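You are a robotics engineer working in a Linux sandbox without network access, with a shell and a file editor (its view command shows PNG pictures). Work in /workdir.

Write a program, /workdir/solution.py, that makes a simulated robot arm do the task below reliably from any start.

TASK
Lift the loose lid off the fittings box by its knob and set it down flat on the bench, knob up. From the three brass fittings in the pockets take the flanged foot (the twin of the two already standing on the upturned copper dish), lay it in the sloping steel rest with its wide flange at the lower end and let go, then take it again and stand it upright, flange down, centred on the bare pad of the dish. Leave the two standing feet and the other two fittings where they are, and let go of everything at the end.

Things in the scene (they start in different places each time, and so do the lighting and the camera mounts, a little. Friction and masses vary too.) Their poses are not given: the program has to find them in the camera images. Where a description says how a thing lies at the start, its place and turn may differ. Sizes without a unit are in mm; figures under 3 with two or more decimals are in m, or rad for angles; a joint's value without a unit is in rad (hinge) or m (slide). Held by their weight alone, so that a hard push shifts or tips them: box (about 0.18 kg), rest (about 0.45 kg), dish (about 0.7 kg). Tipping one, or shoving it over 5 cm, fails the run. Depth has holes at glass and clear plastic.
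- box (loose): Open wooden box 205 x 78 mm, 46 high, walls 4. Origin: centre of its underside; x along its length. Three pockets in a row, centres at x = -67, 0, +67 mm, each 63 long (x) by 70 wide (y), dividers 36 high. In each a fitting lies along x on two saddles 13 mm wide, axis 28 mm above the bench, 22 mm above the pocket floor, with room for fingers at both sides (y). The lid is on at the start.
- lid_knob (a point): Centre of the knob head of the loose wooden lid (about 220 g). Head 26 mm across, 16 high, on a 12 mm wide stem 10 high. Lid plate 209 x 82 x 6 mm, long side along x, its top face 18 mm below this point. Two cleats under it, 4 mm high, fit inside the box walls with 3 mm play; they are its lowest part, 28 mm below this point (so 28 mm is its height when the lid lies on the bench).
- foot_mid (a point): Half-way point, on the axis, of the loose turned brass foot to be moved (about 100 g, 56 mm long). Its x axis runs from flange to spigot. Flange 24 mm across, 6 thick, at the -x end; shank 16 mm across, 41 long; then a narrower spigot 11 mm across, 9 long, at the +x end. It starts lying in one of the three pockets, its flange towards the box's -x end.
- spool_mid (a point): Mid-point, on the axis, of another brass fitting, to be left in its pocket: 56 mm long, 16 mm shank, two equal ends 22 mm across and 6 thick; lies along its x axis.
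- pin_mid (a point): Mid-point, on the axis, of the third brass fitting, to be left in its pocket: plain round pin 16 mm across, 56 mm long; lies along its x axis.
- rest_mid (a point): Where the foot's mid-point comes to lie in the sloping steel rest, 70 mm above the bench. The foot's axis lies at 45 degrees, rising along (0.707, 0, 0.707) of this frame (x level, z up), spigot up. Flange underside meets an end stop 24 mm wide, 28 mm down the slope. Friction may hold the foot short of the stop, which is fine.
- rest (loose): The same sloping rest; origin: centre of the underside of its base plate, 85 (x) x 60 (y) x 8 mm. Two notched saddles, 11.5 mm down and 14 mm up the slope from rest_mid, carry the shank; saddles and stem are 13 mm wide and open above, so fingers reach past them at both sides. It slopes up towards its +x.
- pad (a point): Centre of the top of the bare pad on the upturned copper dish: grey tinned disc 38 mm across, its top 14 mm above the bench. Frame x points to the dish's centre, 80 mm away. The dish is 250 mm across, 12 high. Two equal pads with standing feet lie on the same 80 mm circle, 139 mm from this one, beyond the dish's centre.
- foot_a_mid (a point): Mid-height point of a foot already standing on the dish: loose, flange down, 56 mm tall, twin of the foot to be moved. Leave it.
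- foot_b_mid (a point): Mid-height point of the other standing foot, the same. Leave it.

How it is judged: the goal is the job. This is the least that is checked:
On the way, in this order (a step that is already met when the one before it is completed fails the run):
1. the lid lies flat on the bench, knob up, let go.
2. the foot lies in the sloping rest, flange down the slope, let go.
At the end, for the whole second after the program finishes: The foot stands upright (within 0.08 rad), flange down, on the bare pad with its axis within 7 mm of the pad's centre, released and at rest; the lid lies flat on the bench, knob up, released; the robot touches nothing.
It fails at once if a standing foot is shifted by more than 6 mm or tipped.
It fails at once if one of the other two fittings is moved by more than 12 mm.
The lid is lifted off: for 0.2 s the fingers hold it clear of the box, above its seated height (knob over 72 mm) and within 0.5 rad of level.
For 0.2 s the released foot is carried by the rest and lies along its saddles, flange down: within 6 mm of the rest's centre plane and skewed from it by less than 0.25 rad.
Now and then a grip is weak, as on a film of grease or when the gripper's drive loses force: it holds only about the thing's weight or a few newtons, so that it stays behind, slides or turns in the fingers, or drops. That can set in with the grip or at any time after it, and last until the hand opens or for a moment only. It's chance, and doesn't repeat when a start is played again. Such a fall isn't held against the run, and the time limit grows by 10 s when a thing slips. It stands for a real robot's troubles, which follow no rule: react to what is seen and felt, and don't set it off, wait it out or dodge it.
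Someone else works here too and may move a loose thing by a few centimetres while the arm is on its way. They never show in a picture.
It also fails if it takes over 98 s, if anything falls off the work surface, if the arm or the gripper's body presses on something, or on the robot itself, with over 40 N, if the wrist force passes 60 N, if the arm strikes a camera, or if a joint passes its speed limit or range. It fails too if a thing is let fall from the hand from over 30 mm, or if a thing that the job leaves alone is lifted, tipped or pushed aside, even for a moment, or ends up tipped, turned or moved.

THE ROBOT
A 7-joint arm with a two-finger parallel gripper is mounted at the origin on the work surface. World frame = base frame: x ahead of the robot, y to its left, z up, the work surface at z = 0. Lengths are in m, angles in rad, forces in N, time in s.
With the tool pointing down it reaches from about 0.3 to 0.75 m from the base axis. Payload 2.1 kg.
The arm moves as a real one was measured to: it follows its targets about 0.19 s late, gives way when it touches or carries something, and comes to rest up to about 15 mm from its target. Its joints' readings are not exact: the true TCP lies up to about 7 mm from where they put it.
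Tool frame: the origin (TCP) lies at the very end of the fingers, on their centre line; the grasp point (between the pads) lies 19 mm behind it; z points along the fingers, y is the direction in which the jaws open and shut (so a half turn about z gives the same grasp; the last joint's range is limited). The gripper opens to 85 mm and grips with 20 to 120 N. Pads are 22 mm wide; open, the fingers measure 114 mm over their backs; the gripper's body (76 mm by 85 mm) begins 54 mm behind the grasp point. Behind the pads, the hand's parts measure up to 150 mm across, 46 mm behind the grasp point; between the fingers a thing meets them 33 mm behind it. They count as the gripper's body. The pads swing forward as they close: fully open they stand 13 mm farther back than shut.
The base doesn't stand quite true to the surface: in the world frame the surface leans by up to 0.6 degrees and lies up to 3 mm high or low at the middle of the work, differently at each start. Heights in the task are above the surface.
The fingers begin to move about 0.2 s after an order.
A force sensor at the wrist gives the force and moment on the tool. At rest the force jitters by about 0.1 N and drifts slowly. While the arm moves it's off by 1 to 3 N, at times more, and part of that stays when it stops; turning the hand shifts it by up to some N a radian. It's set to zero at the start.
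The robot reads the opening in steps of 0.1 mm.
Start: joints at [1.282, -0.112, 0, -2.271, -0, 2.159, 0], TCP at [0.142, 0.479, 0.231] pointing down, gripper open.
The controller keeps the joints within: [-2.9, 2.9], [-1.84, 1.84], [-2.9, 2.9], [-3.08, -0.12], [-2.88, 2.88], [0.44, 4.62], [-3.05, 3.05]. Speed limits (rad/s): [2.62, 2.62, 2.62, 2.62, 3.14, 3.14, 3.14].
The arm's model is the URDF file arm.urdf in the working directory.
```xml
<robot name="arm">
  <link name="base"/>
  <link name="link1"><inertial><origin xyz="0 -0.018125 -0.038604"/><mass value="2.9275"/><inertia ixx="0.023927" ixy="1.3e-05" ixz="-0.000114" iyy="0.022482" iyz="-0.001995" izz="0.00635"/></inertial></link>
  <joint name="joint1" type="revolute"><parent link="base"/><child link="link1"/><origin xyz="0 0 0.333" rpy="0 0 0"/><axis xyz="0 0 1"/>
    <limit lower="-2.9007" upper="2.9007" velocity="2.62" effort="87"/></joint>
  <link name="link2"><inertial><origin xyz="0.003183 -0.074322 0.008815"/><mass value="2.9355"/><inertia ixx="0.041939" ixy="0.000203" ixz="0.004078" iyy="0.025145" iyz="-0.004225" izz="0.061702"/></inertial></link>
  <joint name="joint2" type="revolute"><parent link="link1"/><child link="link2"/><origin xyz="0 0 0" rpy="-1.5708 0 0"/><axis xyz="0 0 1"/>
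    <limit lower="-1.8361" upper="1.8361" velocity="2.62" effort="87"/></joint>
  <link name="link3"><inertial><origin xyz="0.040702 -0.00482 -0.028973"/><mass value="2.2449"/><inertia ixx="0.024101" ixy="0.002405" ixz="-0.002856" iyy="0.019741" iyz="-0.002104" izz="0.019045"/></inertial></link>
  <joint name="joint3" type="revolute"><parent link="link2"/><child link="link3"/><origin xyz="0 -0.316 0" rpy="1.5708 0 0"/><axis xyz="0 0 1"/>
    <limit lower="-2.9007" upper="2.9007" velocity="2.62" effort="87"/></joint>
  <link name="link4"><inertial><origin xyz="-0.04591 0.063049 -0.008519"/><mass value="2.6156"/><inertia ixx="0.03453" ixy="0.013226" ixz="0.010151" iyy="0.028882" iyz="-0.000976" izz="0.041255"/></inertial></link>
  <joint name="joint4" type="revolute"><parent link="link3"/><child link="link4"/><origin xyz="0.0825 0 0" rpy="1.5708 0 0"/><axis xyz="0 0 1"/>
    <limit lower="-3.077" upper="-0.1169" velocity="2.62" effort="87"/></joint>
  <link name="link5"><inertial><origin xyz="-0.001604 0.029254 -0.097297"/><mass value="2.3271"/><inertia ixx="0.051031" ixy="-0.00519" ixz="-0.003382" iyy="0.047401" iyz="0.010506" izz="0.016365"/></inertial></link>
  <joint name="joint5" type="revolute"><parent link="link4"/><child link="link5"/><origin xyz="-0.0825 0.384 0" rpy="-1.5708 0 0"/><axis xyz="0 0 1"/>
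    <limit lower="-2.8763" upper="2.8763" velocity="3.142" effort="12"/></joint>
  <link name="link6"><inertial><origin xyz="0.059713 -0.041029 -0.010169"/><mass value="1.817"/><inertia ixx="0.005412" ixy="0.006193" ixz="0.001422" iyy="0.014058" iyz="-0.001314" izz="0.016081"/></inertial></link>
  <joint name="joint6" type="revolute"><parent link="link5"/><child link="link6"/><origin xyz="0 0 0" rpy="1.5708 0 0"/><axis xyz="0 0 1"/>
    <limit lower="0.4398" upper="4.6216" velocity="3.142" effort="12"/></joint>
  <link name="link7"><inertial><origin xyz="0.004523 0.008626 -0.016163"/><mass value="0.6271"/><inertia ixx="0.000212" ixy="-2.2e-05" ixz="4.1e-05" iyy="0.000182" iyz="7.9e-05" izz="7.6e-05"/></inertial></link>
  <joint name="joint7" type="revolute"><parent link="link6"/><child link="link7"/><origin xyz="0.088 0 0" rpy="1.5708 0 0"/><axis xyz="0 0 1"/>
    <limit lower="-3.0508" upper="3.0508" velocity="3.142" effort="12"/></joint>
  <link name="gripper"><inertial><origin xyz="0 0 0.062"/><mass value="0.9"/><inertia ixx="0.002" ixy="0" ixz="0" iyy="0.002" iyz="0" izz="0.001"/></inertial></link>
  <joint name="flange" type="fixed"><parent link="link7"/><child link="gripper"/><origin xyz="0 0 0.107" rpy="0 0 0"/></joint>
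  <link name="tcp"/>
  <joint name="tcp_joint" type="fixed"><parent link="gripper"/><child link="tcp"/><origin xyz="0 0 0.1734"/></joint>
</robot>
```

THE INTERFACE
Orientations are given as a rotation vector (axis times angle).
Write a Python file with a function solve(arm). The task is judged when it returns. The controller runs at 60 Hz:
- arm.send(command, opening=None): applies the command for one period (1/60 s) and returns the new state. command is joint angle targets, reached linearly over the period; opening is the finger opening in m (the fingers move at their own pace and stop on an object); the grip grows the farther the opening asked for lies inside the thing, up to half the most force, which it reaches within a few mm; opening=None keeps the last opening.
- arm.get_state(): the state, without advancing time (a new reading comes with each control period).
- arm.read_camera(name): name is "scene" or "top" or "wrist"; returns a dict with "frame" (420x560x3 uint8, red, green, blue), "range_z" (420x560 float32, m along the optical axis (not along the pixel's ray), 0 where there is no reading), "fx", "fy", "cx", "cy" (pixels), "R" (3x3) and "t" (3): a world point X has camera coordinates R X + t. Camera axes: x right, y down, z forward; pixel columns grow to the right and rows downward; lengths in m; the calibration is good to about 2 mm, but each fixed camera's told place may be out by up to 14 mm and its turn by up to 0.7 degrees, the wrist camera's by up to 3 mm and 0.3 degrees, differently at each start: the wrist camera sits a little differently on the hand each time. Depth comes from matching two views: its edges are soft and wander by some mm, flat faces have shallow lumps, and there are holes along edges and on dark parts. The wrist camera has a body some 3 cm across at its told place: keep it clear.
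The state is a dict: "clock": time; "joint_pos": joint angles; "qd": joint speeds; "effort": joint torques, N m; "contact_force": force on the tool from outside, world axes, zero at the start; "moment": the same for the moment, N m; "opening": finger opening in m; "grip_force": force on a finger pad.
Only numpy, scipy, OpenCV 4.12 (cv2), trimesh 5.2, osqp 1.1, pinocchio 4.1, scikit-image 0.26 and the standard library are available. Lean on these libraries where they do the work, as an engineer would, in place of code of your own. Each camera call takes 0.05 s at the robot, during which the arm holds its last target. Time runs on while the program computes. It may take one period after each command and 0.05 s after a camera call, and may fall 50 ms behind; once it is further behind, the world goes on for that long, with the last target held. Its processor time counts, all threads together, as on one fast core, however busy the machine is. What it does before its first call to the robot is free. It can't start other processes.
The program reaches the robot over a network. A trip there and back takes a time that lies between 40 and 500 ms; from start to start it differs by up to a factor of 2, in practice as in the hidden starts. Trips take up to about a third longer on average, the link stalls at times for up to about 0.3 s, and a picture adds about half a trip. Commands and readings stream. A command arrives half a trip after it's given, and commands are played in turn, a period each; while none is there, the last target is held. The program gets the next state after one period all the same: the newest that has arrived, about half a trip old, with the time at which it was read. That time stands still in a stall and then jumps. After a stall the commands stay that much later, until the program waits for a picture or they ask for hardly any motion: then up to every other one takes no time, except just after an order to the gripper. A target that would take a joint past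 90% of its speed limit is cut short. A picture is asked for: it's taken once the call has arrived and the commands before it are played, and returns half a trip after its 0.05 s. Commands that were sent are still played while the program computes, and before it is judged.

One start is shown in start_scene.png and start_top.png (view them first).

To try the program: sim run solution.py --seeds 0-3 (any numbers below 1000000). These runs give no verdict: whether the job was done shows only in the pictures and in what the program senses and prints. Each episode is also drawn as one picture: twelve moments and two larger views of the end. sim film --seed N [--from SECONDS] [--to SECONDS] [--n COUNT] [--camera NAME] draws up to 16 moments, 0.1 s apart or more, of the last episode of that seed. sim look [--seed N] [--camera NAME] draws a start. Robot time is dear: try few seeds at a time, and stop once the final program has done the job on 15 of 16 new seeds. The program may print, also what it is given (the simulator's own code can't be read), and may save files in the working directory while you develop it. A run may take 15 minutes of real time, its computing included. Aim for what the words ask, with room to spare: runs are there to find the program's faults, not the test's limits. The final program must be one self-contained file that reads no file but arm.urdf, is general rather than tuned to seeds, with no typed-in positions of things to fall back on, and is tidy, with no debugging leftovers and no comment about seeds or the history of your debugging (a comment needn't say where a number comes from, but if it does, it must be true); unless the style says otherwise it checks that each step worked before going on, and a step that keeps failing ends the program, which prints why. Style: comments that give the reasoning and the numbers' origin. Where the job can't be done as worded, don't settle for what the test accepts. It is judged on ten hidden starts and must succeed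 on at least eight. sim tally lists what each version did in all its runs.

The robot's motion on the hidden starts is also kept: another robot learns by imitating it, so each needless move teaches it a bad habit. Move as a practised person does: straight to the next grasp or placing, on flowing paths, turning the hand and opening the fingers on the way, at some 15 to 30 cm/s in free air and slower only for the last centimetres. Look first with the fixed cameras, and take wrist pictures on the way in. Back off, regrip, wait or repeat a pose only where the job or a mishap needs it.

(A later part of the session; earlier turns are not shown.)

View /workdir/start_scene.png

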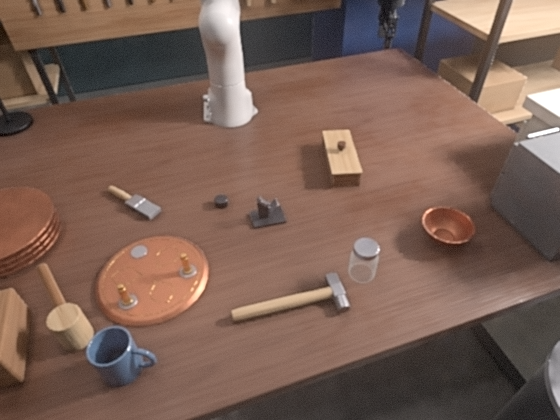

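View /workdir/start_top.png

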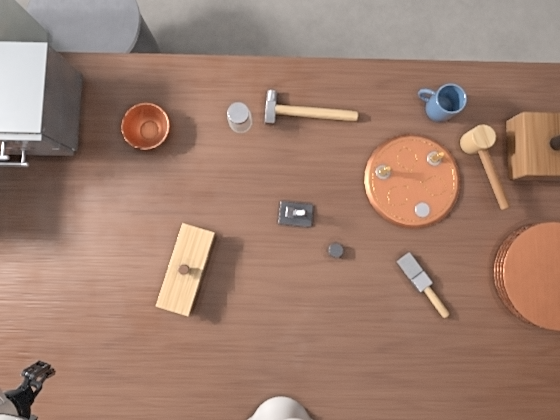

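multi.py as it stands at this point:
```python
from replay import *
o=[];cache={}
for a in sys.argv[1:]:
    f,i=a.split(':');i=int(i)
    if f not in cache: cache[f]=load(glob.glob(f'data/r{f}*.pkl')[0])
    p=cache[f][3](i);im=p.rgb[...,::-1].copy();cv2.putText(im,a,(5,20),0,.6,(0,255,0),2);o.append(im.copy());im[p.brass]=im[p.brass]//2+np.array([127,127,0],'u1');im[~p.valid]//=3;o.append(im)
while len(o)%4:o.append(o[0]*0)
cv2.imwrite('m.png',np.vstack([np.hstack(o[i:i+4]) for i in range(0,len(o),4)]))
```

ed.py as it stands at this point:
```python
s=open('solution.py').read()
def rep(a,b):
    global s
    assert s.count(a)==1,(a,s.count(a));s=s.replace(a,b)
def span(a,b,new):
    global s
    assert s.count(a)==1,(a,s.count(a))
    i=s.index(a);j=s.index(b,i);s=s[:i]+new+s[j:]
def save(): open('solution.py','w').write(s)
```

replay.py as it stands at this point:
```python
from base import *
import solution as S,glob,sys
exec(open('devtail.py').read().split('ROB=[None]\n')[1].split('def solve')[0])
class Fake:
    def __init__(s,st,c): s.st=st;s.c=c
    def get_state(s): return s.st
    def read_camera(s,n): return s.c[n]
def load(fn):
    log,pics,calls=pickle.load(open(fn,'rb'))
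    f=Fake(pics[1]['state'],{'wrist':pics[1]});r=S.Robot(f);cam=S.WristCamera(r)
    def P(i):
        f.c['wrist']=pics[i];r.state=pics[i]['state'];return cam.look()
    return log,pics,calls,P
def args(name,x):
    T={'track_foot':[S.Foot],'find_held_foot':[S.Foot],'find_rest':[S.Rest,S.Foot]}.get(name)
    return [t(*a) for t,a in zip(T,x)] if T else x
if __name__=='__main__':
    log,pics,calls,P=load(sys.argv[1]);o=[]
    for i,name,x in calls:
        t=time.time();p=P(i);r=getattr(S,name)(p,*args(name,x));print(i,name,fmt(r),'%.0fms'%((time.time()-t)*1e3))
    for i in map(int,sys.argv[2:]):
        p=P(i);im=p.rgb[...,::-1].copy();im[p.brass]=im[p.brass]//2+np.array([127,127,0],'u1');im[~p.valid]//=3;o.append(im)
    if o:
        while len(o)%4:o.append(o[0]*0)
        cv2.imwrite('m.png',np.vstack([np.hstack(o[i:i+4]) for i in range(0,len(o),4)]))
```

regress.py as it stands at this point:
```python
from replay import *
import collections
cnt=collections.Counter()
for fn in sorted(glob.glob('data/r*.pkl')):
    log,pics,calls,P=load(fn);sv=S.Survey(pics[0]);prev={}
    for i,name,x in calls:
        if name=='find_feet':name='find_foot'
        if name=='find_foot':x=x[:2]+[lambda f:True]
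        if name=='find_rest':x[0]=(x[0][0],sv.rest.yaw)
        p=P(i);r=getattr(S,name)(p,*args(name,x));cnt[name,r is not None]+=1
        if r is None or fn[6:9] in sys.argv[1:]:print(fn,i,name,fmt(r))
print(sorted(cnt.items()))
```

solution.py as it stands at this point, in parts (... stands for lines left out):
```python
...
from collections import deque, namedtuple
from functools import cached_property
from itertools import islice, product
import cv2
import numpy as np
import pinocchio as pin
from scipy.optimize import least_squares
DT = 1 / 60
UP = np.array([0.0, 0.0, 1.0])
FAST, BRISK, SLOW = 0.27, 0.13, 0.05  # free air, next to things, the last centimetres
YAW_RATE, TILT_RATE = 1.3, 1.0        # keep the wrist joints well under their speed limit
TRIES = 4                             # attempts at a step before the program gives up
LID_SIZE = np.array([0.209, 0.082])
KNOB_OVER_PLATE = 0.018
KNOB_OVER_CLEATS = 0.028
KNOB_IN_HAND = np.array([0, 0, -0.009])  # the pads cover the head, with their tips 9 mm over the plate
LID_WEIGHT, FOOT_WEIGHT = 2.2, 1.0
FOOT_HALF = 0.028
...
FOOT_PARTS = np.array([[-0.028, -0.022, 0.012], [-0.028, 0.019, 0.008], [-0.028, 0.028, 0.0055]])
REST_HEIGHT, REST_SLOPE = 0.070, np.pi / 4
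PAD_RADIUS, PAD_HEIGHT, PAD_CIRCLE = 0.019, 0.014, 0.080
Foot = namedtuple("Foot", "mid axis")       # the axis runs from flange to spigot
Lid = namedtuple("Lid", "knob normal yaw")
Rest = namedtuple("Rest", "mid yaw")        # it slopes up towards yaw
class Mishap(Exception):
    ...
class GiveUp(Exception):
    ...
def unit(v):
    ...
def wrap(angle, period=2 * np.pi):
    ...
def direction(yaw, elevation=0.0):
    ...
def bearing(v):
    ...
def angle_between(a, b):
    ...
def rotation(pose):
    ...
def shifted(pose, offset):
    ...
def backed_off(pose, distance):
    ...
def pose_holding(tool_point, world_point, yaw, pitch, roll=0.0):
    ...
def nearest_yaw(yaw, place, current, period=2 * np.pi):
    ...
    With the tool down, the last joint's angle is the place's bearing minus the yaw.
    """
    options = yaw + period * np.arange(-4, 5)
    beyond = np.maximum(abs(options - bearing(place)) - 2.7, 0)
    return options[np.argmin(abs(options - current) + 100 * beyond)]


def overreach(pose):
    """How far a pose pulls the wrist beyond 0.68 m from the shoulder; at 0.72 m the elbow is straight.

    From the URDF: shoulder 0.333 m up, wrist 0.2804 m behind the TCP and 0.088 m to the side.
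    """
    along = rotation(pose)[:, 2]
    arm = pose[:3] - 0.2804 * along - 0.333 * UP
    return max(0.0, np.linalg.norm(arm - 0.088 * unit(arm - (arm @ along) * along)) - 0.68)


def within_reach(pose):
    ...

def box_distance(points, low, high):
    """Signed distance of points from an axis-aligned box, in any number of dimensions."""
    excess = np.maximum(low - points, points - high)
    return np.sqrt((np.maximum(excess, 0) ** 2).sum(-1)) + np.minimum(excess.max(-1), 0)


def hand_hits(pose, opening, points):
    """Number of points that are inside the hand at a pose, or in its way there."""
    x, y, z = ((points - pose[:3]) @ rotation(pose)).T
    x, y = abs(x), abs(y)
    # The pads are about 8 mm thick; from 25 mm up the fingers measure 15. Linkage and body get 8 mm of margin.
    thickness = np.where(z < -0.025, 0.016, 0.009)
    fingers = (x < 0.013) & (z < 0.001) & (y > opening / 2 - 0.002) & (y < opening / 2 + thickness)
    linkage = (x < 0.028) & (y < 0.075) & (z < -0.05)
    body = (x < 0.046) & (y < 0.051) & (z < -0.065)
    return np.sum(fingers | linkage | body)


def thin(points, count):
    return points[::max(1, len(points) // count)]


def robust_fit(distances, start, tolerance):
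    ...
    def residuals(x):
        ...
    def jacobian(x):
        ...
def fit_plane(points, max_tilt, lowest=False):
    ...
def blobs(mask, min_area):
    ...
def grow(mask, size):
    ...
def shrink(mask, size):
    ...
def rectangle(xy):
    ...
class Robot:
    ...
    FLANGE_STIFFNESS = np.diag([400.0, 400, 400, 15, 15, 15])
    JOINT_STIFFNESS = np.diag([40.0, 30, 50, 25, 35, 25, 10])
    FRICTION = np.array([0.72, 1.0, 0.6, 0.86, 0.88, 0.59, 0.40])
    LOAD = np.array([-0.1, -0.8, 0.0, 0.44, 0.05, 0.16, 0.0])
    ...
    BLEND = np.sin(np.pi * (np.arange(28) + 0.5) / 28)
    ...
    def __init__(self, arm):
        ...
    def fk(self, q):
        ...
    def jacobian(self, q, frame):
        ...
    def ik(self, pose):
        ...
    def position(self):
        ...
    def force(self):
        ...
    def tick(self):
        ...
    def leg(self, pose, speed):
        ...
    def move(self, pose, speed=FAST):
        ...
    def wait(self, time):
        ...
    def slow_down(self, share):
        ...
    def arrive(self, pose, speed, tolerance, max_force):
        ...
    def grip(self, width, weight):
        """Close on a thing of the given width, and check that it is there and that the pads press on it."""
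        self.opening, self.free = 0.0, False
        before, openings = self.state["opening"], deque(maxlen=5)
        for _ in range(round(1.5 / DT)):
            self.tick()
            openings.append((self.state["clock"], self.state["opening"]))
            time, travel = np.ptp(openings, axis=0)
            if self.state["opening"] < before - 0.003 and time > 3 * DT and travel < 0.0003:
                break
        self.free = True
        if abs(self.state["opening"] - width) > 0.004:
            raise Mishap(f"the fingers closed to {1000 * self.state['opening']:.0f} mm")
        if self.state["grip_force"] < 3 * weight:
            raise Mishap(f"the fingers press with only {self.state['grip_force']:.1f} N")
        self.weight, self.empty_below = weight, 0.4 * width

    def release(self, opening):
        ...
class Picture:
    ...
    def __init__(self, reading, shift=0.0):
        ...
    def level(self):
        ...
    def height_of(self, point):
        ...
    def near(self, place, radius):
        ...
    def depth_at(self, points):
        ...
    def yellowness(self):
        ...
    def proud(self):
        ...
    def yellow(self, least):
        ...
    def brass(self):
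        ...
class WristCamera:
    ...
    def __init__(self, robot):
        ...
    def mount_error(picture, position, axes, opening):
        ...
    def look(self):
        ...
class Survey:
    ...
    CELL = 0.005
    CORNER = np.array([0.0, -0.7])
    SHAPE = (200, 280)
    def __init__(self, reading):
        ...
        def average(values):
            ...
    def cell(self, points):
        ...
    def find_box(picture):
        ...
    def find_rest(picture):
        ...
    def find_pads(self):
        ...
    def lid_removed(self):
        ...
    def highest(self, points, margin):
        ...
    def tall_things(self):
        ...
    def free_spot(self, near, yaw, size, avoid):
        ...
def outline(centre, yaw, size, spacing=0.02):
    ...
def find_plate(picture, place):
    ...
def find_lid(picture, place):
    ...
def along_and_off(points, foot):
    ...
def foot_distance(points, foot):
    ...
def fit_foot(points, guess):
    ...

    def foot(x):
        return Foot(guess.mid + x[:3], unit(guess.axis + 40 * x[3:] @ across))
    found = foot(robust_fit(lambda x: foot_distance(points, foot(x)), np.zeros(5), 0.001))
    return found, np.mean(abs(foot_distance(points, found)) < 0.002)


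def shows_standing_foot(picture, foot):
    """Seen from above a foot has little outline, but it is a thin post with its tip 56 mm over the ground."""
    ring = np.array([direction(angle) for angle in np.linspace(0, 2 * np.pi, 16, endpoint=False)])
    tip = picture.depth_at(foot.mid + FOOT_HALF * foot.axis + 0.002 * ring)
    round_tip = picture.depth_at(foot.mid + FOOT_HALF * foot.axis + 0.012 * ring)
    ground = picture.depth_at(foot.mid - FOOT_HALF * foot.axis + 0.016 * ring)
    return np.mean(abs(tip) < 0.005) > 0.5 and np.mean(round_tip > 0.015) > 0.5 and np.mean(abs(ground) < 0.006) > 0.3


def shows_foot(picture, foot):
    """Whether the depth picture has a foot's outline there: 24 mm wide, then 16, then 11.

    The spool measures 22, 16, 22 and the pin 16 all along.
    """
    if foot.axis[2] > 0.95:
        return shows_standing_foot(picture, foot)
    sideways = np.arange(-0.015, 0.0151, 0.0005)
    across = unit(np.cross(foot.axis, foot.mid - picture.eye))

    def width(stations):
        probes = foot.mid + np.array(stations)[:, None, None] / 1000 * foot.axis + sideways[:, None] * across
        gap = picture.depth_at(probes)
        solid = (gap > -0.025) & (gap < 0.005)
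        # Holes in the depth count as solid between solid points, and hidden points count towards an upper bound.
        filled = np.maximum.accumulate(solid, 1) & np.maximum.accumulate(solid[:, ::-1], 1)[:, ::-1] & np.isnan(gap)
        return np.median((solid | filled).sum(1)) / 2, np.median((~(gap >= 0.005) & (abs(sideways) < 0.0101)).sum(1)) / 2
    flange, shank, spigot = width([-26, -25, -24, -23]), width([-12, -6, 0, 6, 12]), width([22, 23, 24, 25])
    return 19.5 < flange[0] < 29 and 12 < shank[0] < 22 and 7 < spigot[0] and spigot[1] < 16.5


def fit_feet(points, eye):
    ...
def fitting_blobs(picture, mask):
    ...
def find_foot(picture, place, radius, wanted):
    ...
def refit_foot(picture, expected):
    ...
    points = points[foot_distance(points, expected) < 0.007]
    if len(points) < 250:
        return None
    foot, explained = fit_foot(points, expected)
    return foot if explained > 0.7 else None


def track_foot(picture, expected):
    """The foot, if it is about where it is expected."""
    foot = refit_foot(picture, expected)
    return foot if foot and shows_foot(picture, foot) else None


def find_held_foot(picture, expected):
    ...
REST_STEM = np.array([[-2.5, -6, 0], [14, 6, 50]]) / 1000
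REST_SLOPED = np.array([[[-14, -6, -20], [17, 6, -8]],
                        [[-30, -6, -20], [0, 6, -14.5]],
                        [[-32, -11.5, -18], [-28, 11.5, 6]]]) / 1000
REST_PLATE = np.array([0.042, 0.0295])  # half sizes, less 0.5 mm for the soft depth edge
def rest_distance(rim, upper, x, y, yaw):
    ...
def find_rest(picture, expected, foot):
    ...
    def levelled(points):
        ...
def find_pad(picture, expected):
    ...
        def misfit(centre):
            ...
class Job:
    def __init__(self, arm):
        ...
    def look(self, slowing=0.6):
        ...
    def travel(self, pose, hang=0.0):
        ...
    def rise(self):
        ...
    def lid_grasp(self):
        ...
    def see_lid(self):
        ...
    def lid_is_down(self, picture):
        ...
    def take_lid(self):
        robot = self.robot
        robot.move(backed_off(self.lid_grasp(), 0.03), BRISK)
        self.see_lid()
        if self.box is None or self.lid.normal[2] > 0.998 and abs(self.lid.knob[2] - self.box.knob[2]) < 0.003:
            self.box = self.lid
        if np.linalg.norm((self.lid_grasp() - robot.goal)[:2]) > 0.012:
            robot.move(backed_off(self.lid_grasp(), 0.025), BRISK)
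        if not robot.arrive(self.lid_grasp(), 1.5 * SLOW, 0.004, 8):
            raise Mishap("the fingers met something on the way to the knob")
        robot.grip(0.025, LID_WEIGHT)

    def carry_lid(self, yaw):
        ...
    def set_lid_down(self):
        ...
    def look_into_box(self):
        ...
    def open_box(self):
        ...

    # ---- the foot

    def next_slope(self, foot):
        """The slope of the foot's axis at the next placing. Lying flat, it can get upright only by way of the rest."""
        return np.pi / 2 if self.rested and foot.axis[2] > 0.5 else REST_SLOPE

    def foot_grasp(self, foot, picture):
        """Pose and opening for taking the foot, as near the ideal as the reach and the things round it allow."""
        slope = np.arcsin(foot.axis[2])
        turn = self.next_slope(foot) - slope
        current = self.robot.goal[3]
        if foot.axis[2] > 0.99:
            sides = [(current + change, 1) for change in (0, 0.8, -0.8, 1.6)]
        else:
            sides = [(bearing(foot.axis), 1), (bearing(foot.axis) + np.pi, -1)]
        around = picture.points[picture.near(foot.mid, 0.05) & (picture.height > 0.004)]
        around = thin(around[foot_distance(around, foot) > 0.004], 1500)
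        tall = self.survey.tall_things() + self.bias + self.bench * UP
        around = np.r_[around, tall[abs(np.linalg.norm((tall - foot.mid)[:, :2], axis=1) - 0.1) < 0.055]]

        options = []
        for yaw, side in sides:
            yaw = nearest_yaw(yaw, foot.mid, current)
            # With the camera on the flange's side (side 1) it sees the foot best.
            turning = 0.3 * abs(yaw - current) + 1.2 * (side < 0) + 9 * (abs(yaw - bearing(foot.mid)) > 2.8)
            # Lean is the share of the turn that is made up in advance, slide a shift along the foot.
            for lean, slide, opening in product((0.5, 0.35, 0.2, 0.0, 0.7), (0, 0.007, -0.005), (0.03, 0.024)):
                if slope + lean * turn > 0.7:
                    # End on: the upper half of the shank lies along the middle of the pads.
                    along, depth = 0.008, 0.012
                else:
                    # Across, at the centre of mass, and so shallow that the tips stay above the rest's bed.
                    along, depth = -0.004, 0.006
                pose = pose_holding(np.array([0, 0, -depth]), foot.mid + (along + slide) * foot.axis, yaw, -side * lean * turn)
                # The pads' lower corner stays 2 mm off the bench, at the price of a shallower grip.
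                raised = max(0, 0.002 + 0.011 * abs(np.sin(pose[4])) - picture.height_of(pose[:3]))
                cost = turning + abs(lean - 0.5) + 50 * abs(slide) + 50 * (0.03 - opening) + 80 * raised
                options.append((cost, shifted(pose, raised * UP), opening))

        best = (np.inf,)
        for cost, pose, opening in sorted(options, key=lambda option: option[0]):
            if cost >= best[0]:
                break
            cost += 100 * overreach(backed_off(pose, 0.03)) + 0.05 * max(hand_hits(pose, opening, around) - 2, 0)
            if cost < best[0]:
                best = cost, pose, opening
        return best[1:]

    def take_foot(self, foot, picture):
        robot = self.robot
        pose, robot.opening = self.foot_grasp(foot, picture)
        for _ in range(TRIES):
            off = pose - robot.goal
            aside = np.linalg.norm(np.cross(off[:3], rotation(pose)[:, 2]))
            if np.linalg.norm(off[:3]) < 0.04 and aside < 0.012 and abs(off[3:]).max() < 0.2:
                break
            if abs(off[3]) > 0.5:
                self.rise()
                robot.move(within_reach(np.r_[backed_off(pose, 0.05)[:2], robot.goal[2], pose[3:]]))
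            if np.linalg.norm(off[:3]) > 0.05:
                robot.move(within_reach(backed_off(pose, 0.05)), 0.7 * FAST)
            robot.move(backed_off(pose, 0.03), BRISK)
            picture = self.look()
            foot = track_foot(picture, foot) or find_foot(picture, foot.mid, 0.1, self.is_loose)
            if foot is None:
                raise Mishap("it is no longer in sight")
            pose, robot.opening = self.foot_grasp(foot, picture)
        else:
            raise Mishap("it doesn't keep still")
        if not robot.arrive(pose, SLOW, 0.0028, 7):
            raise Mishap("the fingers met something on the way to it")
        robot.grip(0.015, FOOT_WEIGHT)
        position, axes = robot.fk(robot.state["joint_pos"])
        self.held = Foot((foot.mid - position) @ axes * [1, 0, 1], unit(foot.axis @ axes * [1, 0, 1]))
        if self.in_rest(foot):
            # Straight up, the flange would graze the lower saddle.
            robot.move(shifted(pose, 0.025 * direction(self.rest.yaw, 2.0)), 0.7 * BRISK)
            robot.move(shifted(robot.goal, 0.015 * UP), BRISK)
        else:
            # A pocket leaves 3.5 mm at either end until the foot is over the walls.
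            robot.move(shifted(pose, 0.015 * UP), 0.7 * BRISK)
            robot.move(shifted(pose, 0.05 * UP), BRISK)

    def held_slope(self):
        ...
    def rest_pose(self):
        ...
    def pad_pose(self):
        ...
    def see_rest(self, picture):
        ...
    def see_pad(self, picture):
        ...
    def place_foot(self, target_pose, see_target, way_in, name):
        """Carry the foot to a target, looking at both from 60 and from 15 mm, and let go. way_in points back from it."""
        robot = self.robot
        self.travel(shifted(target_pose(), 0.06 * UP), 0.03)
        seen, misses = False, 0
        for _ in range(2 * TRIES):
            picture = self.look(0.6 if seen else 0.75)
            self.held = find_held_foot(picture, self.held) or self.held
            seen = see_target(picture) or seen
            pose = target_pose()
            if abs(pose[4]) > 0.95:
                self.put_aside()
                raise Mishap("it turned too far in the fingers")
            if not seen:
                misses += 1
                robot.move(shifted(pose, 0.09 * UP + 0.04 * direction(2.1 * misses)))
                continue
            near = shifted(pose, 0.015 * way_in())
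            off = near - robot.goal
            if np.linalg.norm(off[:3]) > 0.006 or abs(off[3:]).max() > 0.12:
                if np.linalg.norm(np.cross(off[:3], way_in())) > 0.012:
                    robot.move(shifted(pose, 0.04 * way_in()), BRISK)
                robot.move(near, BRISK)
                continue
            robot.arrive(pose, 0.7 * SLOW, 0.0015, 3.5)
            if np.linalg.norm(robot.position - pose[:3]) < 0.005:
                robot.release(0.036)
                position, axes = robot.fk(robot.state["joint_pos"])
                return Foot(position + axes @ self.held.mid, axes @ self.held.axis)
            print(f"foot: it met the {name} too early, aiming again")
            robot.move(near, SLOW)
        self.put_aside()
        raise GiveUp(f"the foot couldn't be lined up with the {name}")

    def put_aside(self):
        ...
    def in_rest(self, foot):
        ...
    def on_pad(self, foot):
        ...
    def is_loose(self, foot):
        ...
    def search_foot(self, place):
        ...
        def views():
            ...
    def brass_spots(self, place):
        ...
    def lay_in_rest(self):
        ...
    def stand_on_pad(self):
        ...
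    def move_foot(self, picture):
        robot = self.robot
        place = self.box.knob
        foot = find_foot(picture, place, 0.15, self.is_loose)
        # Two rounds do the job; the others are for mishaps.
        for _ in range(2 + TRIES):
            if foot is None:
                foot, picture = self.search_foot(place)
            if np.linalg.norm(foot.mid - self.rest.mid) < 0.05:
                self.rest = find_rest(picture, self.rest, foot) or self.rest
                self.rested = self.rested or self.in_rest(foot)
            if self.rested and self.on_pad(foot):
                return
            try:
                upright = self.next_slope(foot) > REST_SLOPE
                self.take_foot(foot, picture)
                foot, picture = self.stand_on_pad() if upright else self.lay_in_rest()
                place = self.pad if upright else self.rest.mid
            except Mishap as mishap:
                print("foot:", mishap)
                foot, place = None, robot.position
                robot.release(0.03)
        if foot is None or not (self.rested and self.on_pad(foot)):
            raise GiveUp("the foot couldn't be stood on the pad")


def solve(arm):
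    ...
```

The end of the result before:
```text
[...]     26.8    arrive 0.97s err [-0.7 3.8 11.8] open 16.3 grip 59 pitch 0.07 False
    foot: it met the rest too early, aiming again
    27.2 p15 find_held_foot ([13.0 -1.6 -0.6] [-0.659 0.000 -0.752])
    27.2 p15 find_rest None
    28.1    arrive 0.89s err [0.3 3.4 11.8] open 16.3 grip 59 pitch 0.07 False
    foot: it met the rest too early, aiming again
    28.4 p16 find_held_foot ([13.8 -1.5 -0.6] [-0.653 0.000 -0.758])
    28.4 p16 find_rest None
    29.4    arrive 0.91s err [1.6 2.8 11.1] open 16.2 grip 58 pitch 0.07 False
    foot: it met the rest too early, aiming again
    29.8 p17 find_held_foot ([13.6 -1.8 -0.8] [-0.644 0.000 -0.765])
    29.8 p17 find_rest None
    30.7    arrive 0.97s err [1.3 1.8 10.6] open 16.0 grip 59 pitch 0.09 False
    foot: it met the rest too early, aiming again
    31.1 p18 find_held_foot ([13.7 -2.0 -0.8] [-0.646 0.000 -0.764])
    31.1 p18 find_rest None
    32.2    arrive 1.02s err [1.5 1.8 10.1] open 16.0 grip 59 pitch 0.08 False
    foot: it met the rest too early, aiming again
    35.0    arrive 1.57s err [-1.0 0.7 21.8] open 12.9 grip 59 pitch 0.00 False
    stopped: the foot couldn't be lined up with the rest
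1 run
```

```bash
cd /workdir; python3 multi.py 485:7 485:8 485:10 485:11 485:12 485:13 455:11 455:14; sim tally
```

View /workdir/m.png

```text
versions 1-1: 4 runs
version 2, ex1.py: 1 runs, on seeds 0; peak wrist force 7 N, highest fall 0 mm, largest shift of a thing to be left alone 1 mm
version 3, dev.py: 2 runs, on seeds 0-1; peak wrist force 7 N, highest fall 1 mm, largest shift of a thing to be left alone 2 mm
version 4, dev.py: 6 runs, on seeds 2-7; peak wrist force 61 N, highest fall 30 mm, largest shift of a thing to be left alone 44 mm
version 5, dev.py: 6 runs, on seeds 5-6,8-11; peak wrist force 6 N, highest fall 1 mm, largest shift of a thing to be left alone 3 mm
version 6, dev13.py: 1 runs, on seeds 13; peak wrist force 9 N, highest fall 60 mm, largest shift of a thing to be left alone 8 mm
version 7, dev15.py: 1 runs, on seeds 15; peak wrist force 5 N, highest fall 57 mm, largest shift of a thing to be left alone 0 mm
version 8, dev14.py: 1 runs, on seeds 14; peak wrist force 4 N, highest fall 40 mm, largest shift of a thing to be left alone 2 mm
version 9, dev12.py: 1 runs, on seeds 12; peak wrist force 4 N, highest fall 69 mm, largest shift of a thing to be left alone 2 mm
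version 10, dev15.py: 1 runs, on seeds 15; peak wrist force 4 N, highest fall 61 mm, largest shift of a thing to be left alone 0 mm
version 11, dev18.py: 1 runs, on seeds 18; peak wrist force 9 N, highest fall 59 mm, largest shift of a thing to be left alone 419 mm
version 12, dev17.py: 1 runs, on seeds 17; peak wrist force 5 N, highest fall 64 mm, largest shift of a thing to be left alone 1 mm
version 13, dev16.py: 1 runs, on seeds 16; peak wrist force 6 N, highest fall 30 mm, largest shift of a thing to be left alone 17 mm
The program as it stands hasn't run.
```

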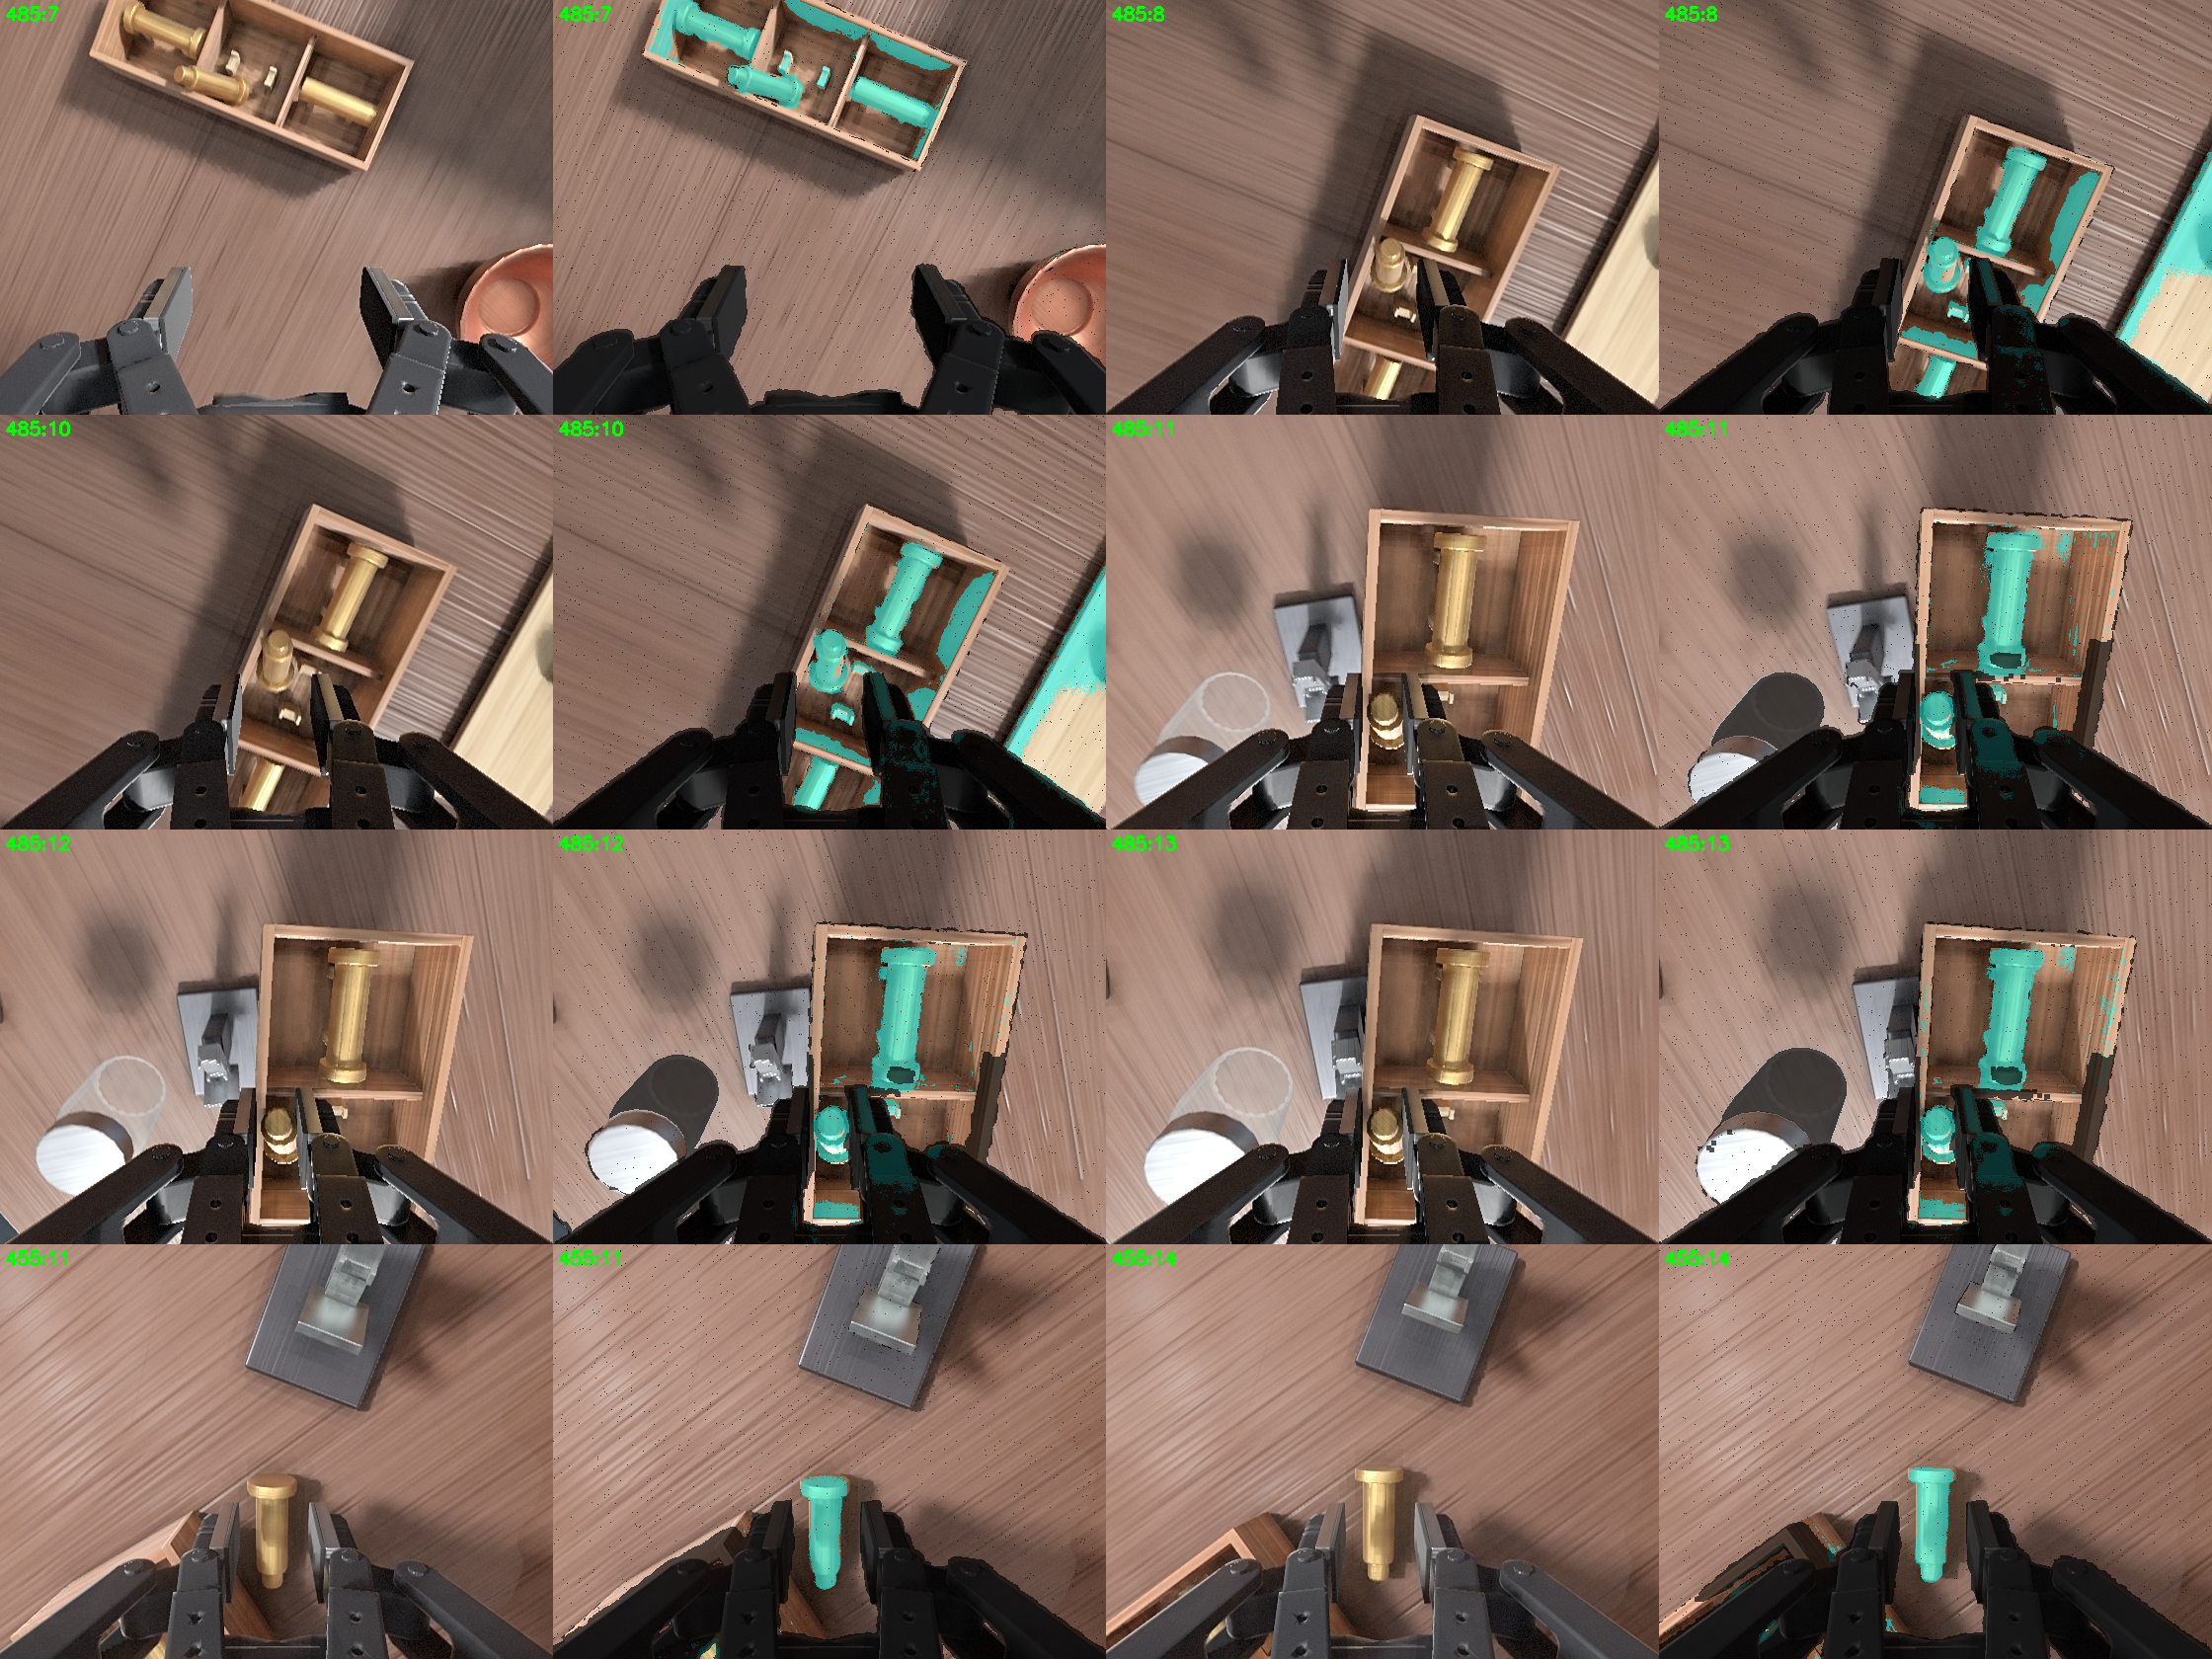

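```bash
cd /workdir; python3 - <<'E'
from ed import *
span("def hand_hits","def thin(",'''def hand_hits(pose, opening, points):
    """Number of points that the hand meets on its way to a pose, or as it closes on a shank there."""
    x, y, z = ((points - pose[:3]) @ rotation(pose)).T
    x, y = abs(x), abs(y)
    # The fingers are about 8 mm thick at the tips and 15 further up, and then flare out to the linkage.
    back = np.interp(-z, [0.02, 0.03, 0.038, 0.06], [opening / 2 + 0.009, opening / 2 + 0.016, opening / 2 + 0.018, 0.075])
    fingers = (z < 0.001) & (x < np.interp(-z, [0.035, 0.05], [0.013, 0.025])) & (y < back) & ((y > 0.0075) | (z < -0.05))
    body = (z < -0.065) & (x < 0.046) & (y < 0.051)
    return np.sum(fingers | body)


''')
rep("def overreach(",'''def turned_about(pose, point, axis, angle):
    """The pose swung round a line."""
    turn = pin.exp3(angle * axis)
    roll, pitch, yaw = pin.rpy.matrixToRpy(turn @ rotation(pose))
    return np.r_[point + turn @ (pose[:3] - point), pose[3] + wrap(yaw - pose[3]), -pitch, wrap(roll - np.pi)]


def overreach(''')
span("def shows_standing_foot","def shows_foot(",'''def shows_foot_end_on(picture, foot):
    """Seen along its axis a foot has little outline, but its tip is a thin post well clear of all else."""
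    angles = np.linspace(0, 2 * np.pi, 16, endpoint=False)
    ring = np.c_[np.cos(angles), np.sin(angles)] @ np.linalg.svd(foot.axis[None])[2][1:]
    tip = picture.depth_at(foot.mid + FOOT_HALF * foot.axis + 0.002 * ring)
    round_tip = picture.depth_at(foot.mid + FOOT_HALF * foot.axis + 0.0095 * ring)
    flange = picture.depth_at(foot.mid - 0.022 * foot.axis + 0.010 * ring)
    return np.mean(abs(tip) < 0.005) > 0.5 and np.mean(round_tip > 0.012) > 0.5 and np.mean(abs(flange) < 0.006) > 0.15


''')
rep('''    if foot.axis[2] > 0.95:
        return shows_standing_foot(picture, foot)
''','''    if foot.axis[2] > 0.95 or foot.axis @ unit(picture.eye - foot.mid) > 0.87:
        return shows_foot_end_on(picture, foot)
''')
rep('''        if abs(self.state["opening"] - width) > 0.004:
            raise Mishap(f"the fingers closed to {1000 * self.state['opening']:.0f} mm")
''','''        # Measured on knob and shank: the pads give 0.04 mm for each newton of grip.
        felt = self.state["opening"] + 4e-5 * self.state["grip_force"]
        if abs(felt - width) > 0.12 * width:
            raise Mishap(f"the fingers closed on {1000 * felt:.0f} mm, not {1000 * width:.0f}")
''')
rep("robot.grip(0.025, LID","robot.grip(0.026, LID");rep("robot.grip(0.015, FOOT","robot.grip(0.016, FOOT")
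span("    def foot_grasp","        if not robot.arrive(pose, SLOW, 0.0028, 7)",'''    def surroundings(self, foot, picture):
        """Points of other things round the foot, counted from its middle."""
        points = thin(picture.points[picture.near(foot.mid, 0.085) & (picture.height > 0.004)], 3000)
        tall = self.survey.tall_things() + self.bias + self.bench * UP
        # The top camera's places are too rough for what is close by.
        tall = tall[abs(np.linalg.norm((tall - foot.mid)[:, :2], axis=1) - 0.11) < 0.05]
        return np.r_[points[foot_distance(points, foot) > 0.0045], tall] - foot.mid

    def foot_grasp(self, foot, around, picture):
        """Pose and opening for taking the foot, as near the ideal as the reach and the things round it allow."""
        slope = np.arcsin(foot.axis[2])
        turn = self.next_slope(foot) - slope
        current = self.robot.goal[3]
        # With the camera on the flange's side (side 1) it sees the foot best. A standing foot has no sides.
        sides = [(current, 1)] if foot.axis[2] > 0.99 else [(bearing(foot.axis), 1), (bearing(foot.axis) + np.pi, -1)]
        # Lean is the share of the turn made up in advance; slide is a shift along the foot, spin a swing round it.
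        options = []
        for yaw, side in sides:
            yaw = nearest_yaw(yaw, foot.mid, current)
            turning = 0.3 * abs(yaw - current) + 1.2 * (side < 0) + 9 * (abs(yaw - bearing(foot.mid)) > 2.8)
            for lean, slide, spin, opening in product((0.5, 0.35, 0.2, 0, 0.7), (0, 0.007, -0.005, 0.012),
                                                      (0, 0.35, -0.35, 0.8, -0.8, 1.5, -1.5), (0.03, 0.024)):
                cost = turning + abs(lean - 0.5) + 50 * abs(slide) + 1.5 * abs(spin) + 50 * (0.03 - opening)
                options.append((cost, yaw, -side * lean * turn, slope + lean * turn, slide, spin, opening))

        best_cost, best = np.inf, None
        for cost, yaw, pitch, steepness, slide, spin, opening in sorted(options):
            if cost >= best_cost:
                break
            if steepness > 0.7:
                # End on: the upper half of the shank lies along the middle of the pads.
                along, depth = 0.008, 0.012
            else:
                # Across, at the centre of mass, and so shallow that the tips stay above the rest's bed.
                along, depth = -0.004, 0.006
            pose = pose_holding(np.array([0, 0, -depth]), foot.mid + (along + slide) * foot.axis, yaw, pitch)
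            pose = turned_about(pose, foot.mid, foot.axis, spin)
            # The pads' lowest corner stays 2 mm off the bench, at the price of a shallower grip.
            axes = rotation(pose)
            raised = max(0, 0.002 + abs(axes[2, :2]) @ [0.011, opening / 2 + 0.008] - picture.height_of(pose[:3]))
            pose = shifted(pose, raised * UP)
            if raised > 0.005 or axes[2, 2] > -0.7:
                continue
            # A few hits are stray points from the depth picture's soft edges.
            hits = hand_hits(pose, opening, foot.mid + around)
            cost += 80 * raised + 100 * overreach(backed_off(pose, 0.03)) + 0.15 * max(hits - 2, 0)
            if cost < best_cost and hits < 20 and overreach(pose) < 0.025:
                best_cost, best = cost, (pose, opening)
        if best is None:
            raise GiveUp("the foot lies where the fingers can't get at it without pushing something")
        return best

    def take_foot(self, foot, picture):
        robot = self.robot
        around = self.surroundings(foot, picture)
        pose, robot.opening = self.foot_grasp(foot, around, picture)
        for _ in range(TRIES):
            off = pose - robot.goal
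            aside = np.linalg.norm(np.cross(off[:3], rotation(pose)[:, 2]))
            if np.linalg.norm(off[:3]) < 0.04 and aside < 0.012 and abs(off[3:]).max() < 0.2:
                break
            if abs(off[3]) > 0.5:
                self.rise()
                robot.move(within_reach(np.r_[backed_off(pose, 0.05)[:2], robot.goal[2], pose[3:]]))
            if np.linalg.norm(off[:3]) > 0.05:
                robot.move(within_reach(backed_off(pose, 0.05)), 0.7 * FAST)
            robot.move(backed_off(pose, 0.03), BRISK)
            picture = self.look()
            before, foot = foot, track_foot(picture, foot) or find_foot(picture, foot.mid, 0.1, self.is_loose)
            if foot is None:
                raise Mishap("it is no longer in sight")
            # From close up the hand hides much, so the earlier view is kept unless things have moved.
            kept = around if np.linalg.norm(foot.mid - before.mid) < 0.008 else around[:0]
            around = np.r_[kept, self.surroundings(foot, picture)]
            pose, robot.opening = self.foot_grasp(foot, around, picture)
        else:
            raise Mishap("it doesn't keep still")
''')
rep('''        raise GiveUp(f"the foot couldn't be lined up with the {name}")''','''        raise Mishap(f"it couldn't be lined up with the {name}")''')
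rep("for _ in range(2 * TRIES):","for _ in range(2 + TRIES):")
save()
E
python3 regress.py | tail -12; cat > t15.py <<'E'
from replay import *
class Rb: pass
for fn in sorted(glob.glob('data/r*.pkl')):
    log,pics,calls,P=load(fn);j=S.Job.__new__(S.Job);j.survey=S.Survey(pics[0]);j.survey.lid_removed();j.robot=Rb();j.rested=False;j.bench=.005
    j.bias=(S.find_lid(P(2),j.survey.knob).knob-j.survey.knob)*[1,1,0];prev=None;out=[]
    for i,name,x in calls:
        if name=='find_feet':name='find_foot'
        if name not in('find_foot','track_foot'):continue
        if name=='find_foot':x=x[:2]+[lambda f:True]
        p=P(i);f=getattr(S,name)(p,*args(name,x))
        if f is None or f.axis[2]>.98:continue
        j.rested=f.mid[2]>.06;j.robot.goal=log[pics[i]['i']-1][3];ar=j.surroundings(f,p)
        if prev and np.linalg.norm(prev[0].mid-f.mid)<.008 and name=='track_foot':ar=np.r_[ar,prev[1]]
        prev=(f,j.surroundings(f,p));t=time.time()
        try: pose,op=j.foot_grasp(f,ar,p);loc=(f.mid-pose[:3])@S.rotation(pose);out.append('%d:p%.2f r%.2f x%.0f o%.0f h%d %.0fms'%(i,pose[4],pose[5],loc[0]*1e3,op*1e3,S.hand_hits(pose,op,ar+f.mid),(time.time()-t)*1e3))
        except S.GiveUp: out.append(f'{i}:GIVEUP')
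    print(fn[6:13],' | '.join(out))
E
python3 t15.py
```

```text
data/r485_393.pkl 14 find_rest None
data/r485_393.pkl 15 find_rest None
data/r485_393.pkl 16 find_rest None
data/r485_393.pkl 17 find_rest None
data/r485_393.pkl 18 find_rest None
data/r540_395.pkl 5 find_foot None
data/r547_454.pkl 14 find_held_foot None
data/r588_386.pkl 8 find_held_foot None
data/r588_386.pkl 15 find_held_foot None
data/r618_214.pkl 5 find_foot None
data/r620_370.pkl 5 find_lid None
[(('find_foot', False), 3), (('find_foot', True), 37), (('find_held_foot', False), 4), (('find_held_foot', True), 90), (('find_lid', False), 1), (('find_lid', True), 58), (('find_pad', True), 58), (('find_rest', False), 7), (('find_rest', True), 69), (('track_foot', True), 73)]
407_292 6:p-0.15 r0.00 x4 o30 h3 3ms | 7:p-0.15 r0.00 x9 o30 h3 6ms | 10:p-0.38 r0.00 x-3 o30 h1 1ms
416_213 5:p-0.38 r0.00 x4 o30 h0 1ms | 6:p-0.38 r0.00 x4 o30 h1 1ms | 9:p-0.38 r-0.00 x-3 o30 h2 1ms
442_286 5:p-0.38 r0.00 x4 o30 h1 1ms | 6:p-0.38 r0.00 x4 o30 h3 1ms | 9:p-0.39 r0.00 x-6 o30 h3 2ms
451_290 5:p-0.38 r0.00 x4 o30 h0 1ms | 6:p-0.38 r0.00 x4 o30 h1 1ms | 7:p-0.39 r0.00 x4 o30 h0 1ms | 8:p-0.38 r0.00 x4 o30 h1 1ms | 11:p-0.39 r0.00 x-3 o30 h2 1ms
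455_258 7:p-0.39 r0.00 x4 o30 h2 1ms | 8:p-0.27 r0.00 x4 o30 h1 1ms | 9:p-0.01 r-0.35 x9 o24 h0 25ms | 10:p-0.01 r-0.35 x4 o24 h0 16ms | 11:p-0.01 r-0.35 x4 o24 h3 13ms | 12:p-0.00 r0.00 x4 o30 h0 3ms | 13:p0.00 r0.00 x9 o30 h0 7ms | 14:p-0.01 r-0.35 x9 o24 h2 14ms | 17:p-0.38 r0.00 x-3 o30 h4 2ms
471_246 5:p-0.38 r0.00 x4 o30 h0 1ms | 6:p-0.38 r0.00 x4 o30 h0 1ms | 10:p-0.38 r-0.00 x-3 o30 h5 2ms
478_315 7:p-0.38 r0.00 x4 o30 h1 1ms | 8:p-0.39 r0.00 x4 o30 h2 1ms | 9:p-0.43 r0.00 x5 o30 h0 1ms | 10:p-0.30 r0.00 x9 o24 h10 10ms | 13:p-0.39 r0.00 x-3 o30 h0 1ms
479_420 5:p-0.39 r0.00 x4 o30 h0 1ms | 6:p-0.38 r0.00 x4 o30 h2 1ms | 9:p-0.39 r0.00 x-3 o30 h0 1ms
485_393 5:p-0.38 r0.00 x4 o30 h0 1ms | 6:p-0.38 r0.00 x4 o30 h1 1ms | 7:p-0.06 r0.00 x13 o30 h19 32ms | 8:GIVEUP | 8:p-0.06 r0.00 x13 o30 h15 29ms | 9:p-0.06 r0.00 x13 o30 h5 9ms | 10:p-0.05 r0.00 x13 o30 h16 45ms
507_378 5:p-0.39 r0.00 x4 o30 h0 1ms | 6:p-0.38 r0.00 x4 o30 h2 1ms | 9:p-0.38 r0.00 x-3 o30 h2 1ms
530_224 5:p-0.39 r0.00 x4 o30 h0 1ms | 6:p-0.39 r-0.00 x4 o30 h2 1ms | 9:p-0.38 r0.00 x-3 o30 h0 1ms | 10:GIVEUP | 11:GIVEUP | 14:p-0.39 r-0.00 x-3 o30 h0 1ms
540_395 6:p-0.39 r0.00 x4 o30 h1 1ms | 7:p-0.39 r0.00 x4 o30 h3 1ms | 10:p-0.38 r0.00 x-1 o30 h4 3ms | 11:p-0.38 r0.00 x-3 o30 h1 1ms | 12:p-0.38 r0.00 x-3 o30 h3 1ms
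547_454 7:p-0.27 r0.00 x4 o30 h0 1ms | 8:p-0.27 r0.00 x4 o30 h2 1ms | 9:p-0.27 r0.00 x4 o30 h0 1ms | 10:p-0.27 r0.00 x4 o30 h3 2ms | 13:p-0.38 r0.00 x-6 o30 h2 2ms | 15:p-0.43 r-0.00 x5 o30 h0 1ms | 16:p-0.44 r0.00 x5 o30 h3 2ms | 19:p-0.38 r0.00 x-3 o30 h3 1ms
565_281 5:p-0.39 r0.00 x4 o30 h0 1ms | 6:p-0.39 r0.00 x4 o30 h1 1ms | 7:p-0.39 r0.00 x4 o30 h0 1ms | 10:p-0.39 r-0.00 x4 o30 h0 1ms | 11:p-0.39 r0.00 x4 o30 h3 1ms | 12:p-0.39 r0.00 x4 o30 h3 1ms | 15:p-0.38 r0.00 x-3 o30 h1 1ms
588_386 5:p-0.38 r0.00 x4 o30 h0 1ms | 6:p-0.38 r0.00 x4 o30 h0 1ms | 9:p-0.45 r0.00 x5 o30 h0 1ms | 10:p-0.45 r0.00 x5 o30 h6 6ms | 13:p-0.39 r-0.00 x-6 o30 h3 2ms | 16:p-0.18 r0.00 x4 o30 h2 2ms | 17:p0.00 r0.00 x4 o30 h2 4ms | 20:p-0.27 r0.00 x-4 o30 h4 2ms
599_201 5:p-0.27 r0.00 x4 o30 h1 1ms | 6:p-0.27 r0.00 x4 o30 h4 3ms | 9:p-0.39 r0.00 x-6 o30 h2 2ms
613_318 5:p-0.39 r0.00 x4 o30 h0 1ms | 6:p-0.39 r0.00 x4 o30 h0 1ms | 10:p-0.39 r0.00 x-3 o30 h2 1ms
618_214 6:p-0.15 r0.00 x4 o30 h0 2ms | 7:p-0.16 r0.00 x4 o30 h0 2ms | 10:p-0.27 r-0.00 x-4 o30 h3 2ms
620_370 7:p-0.39 r0.00 x4 o30 h1 1ms | 8:p-0.39 r0.00 x4 o30 h2 1ms | 11:p-0.39 r-0.00 x-3 o30 h3 1ms
```

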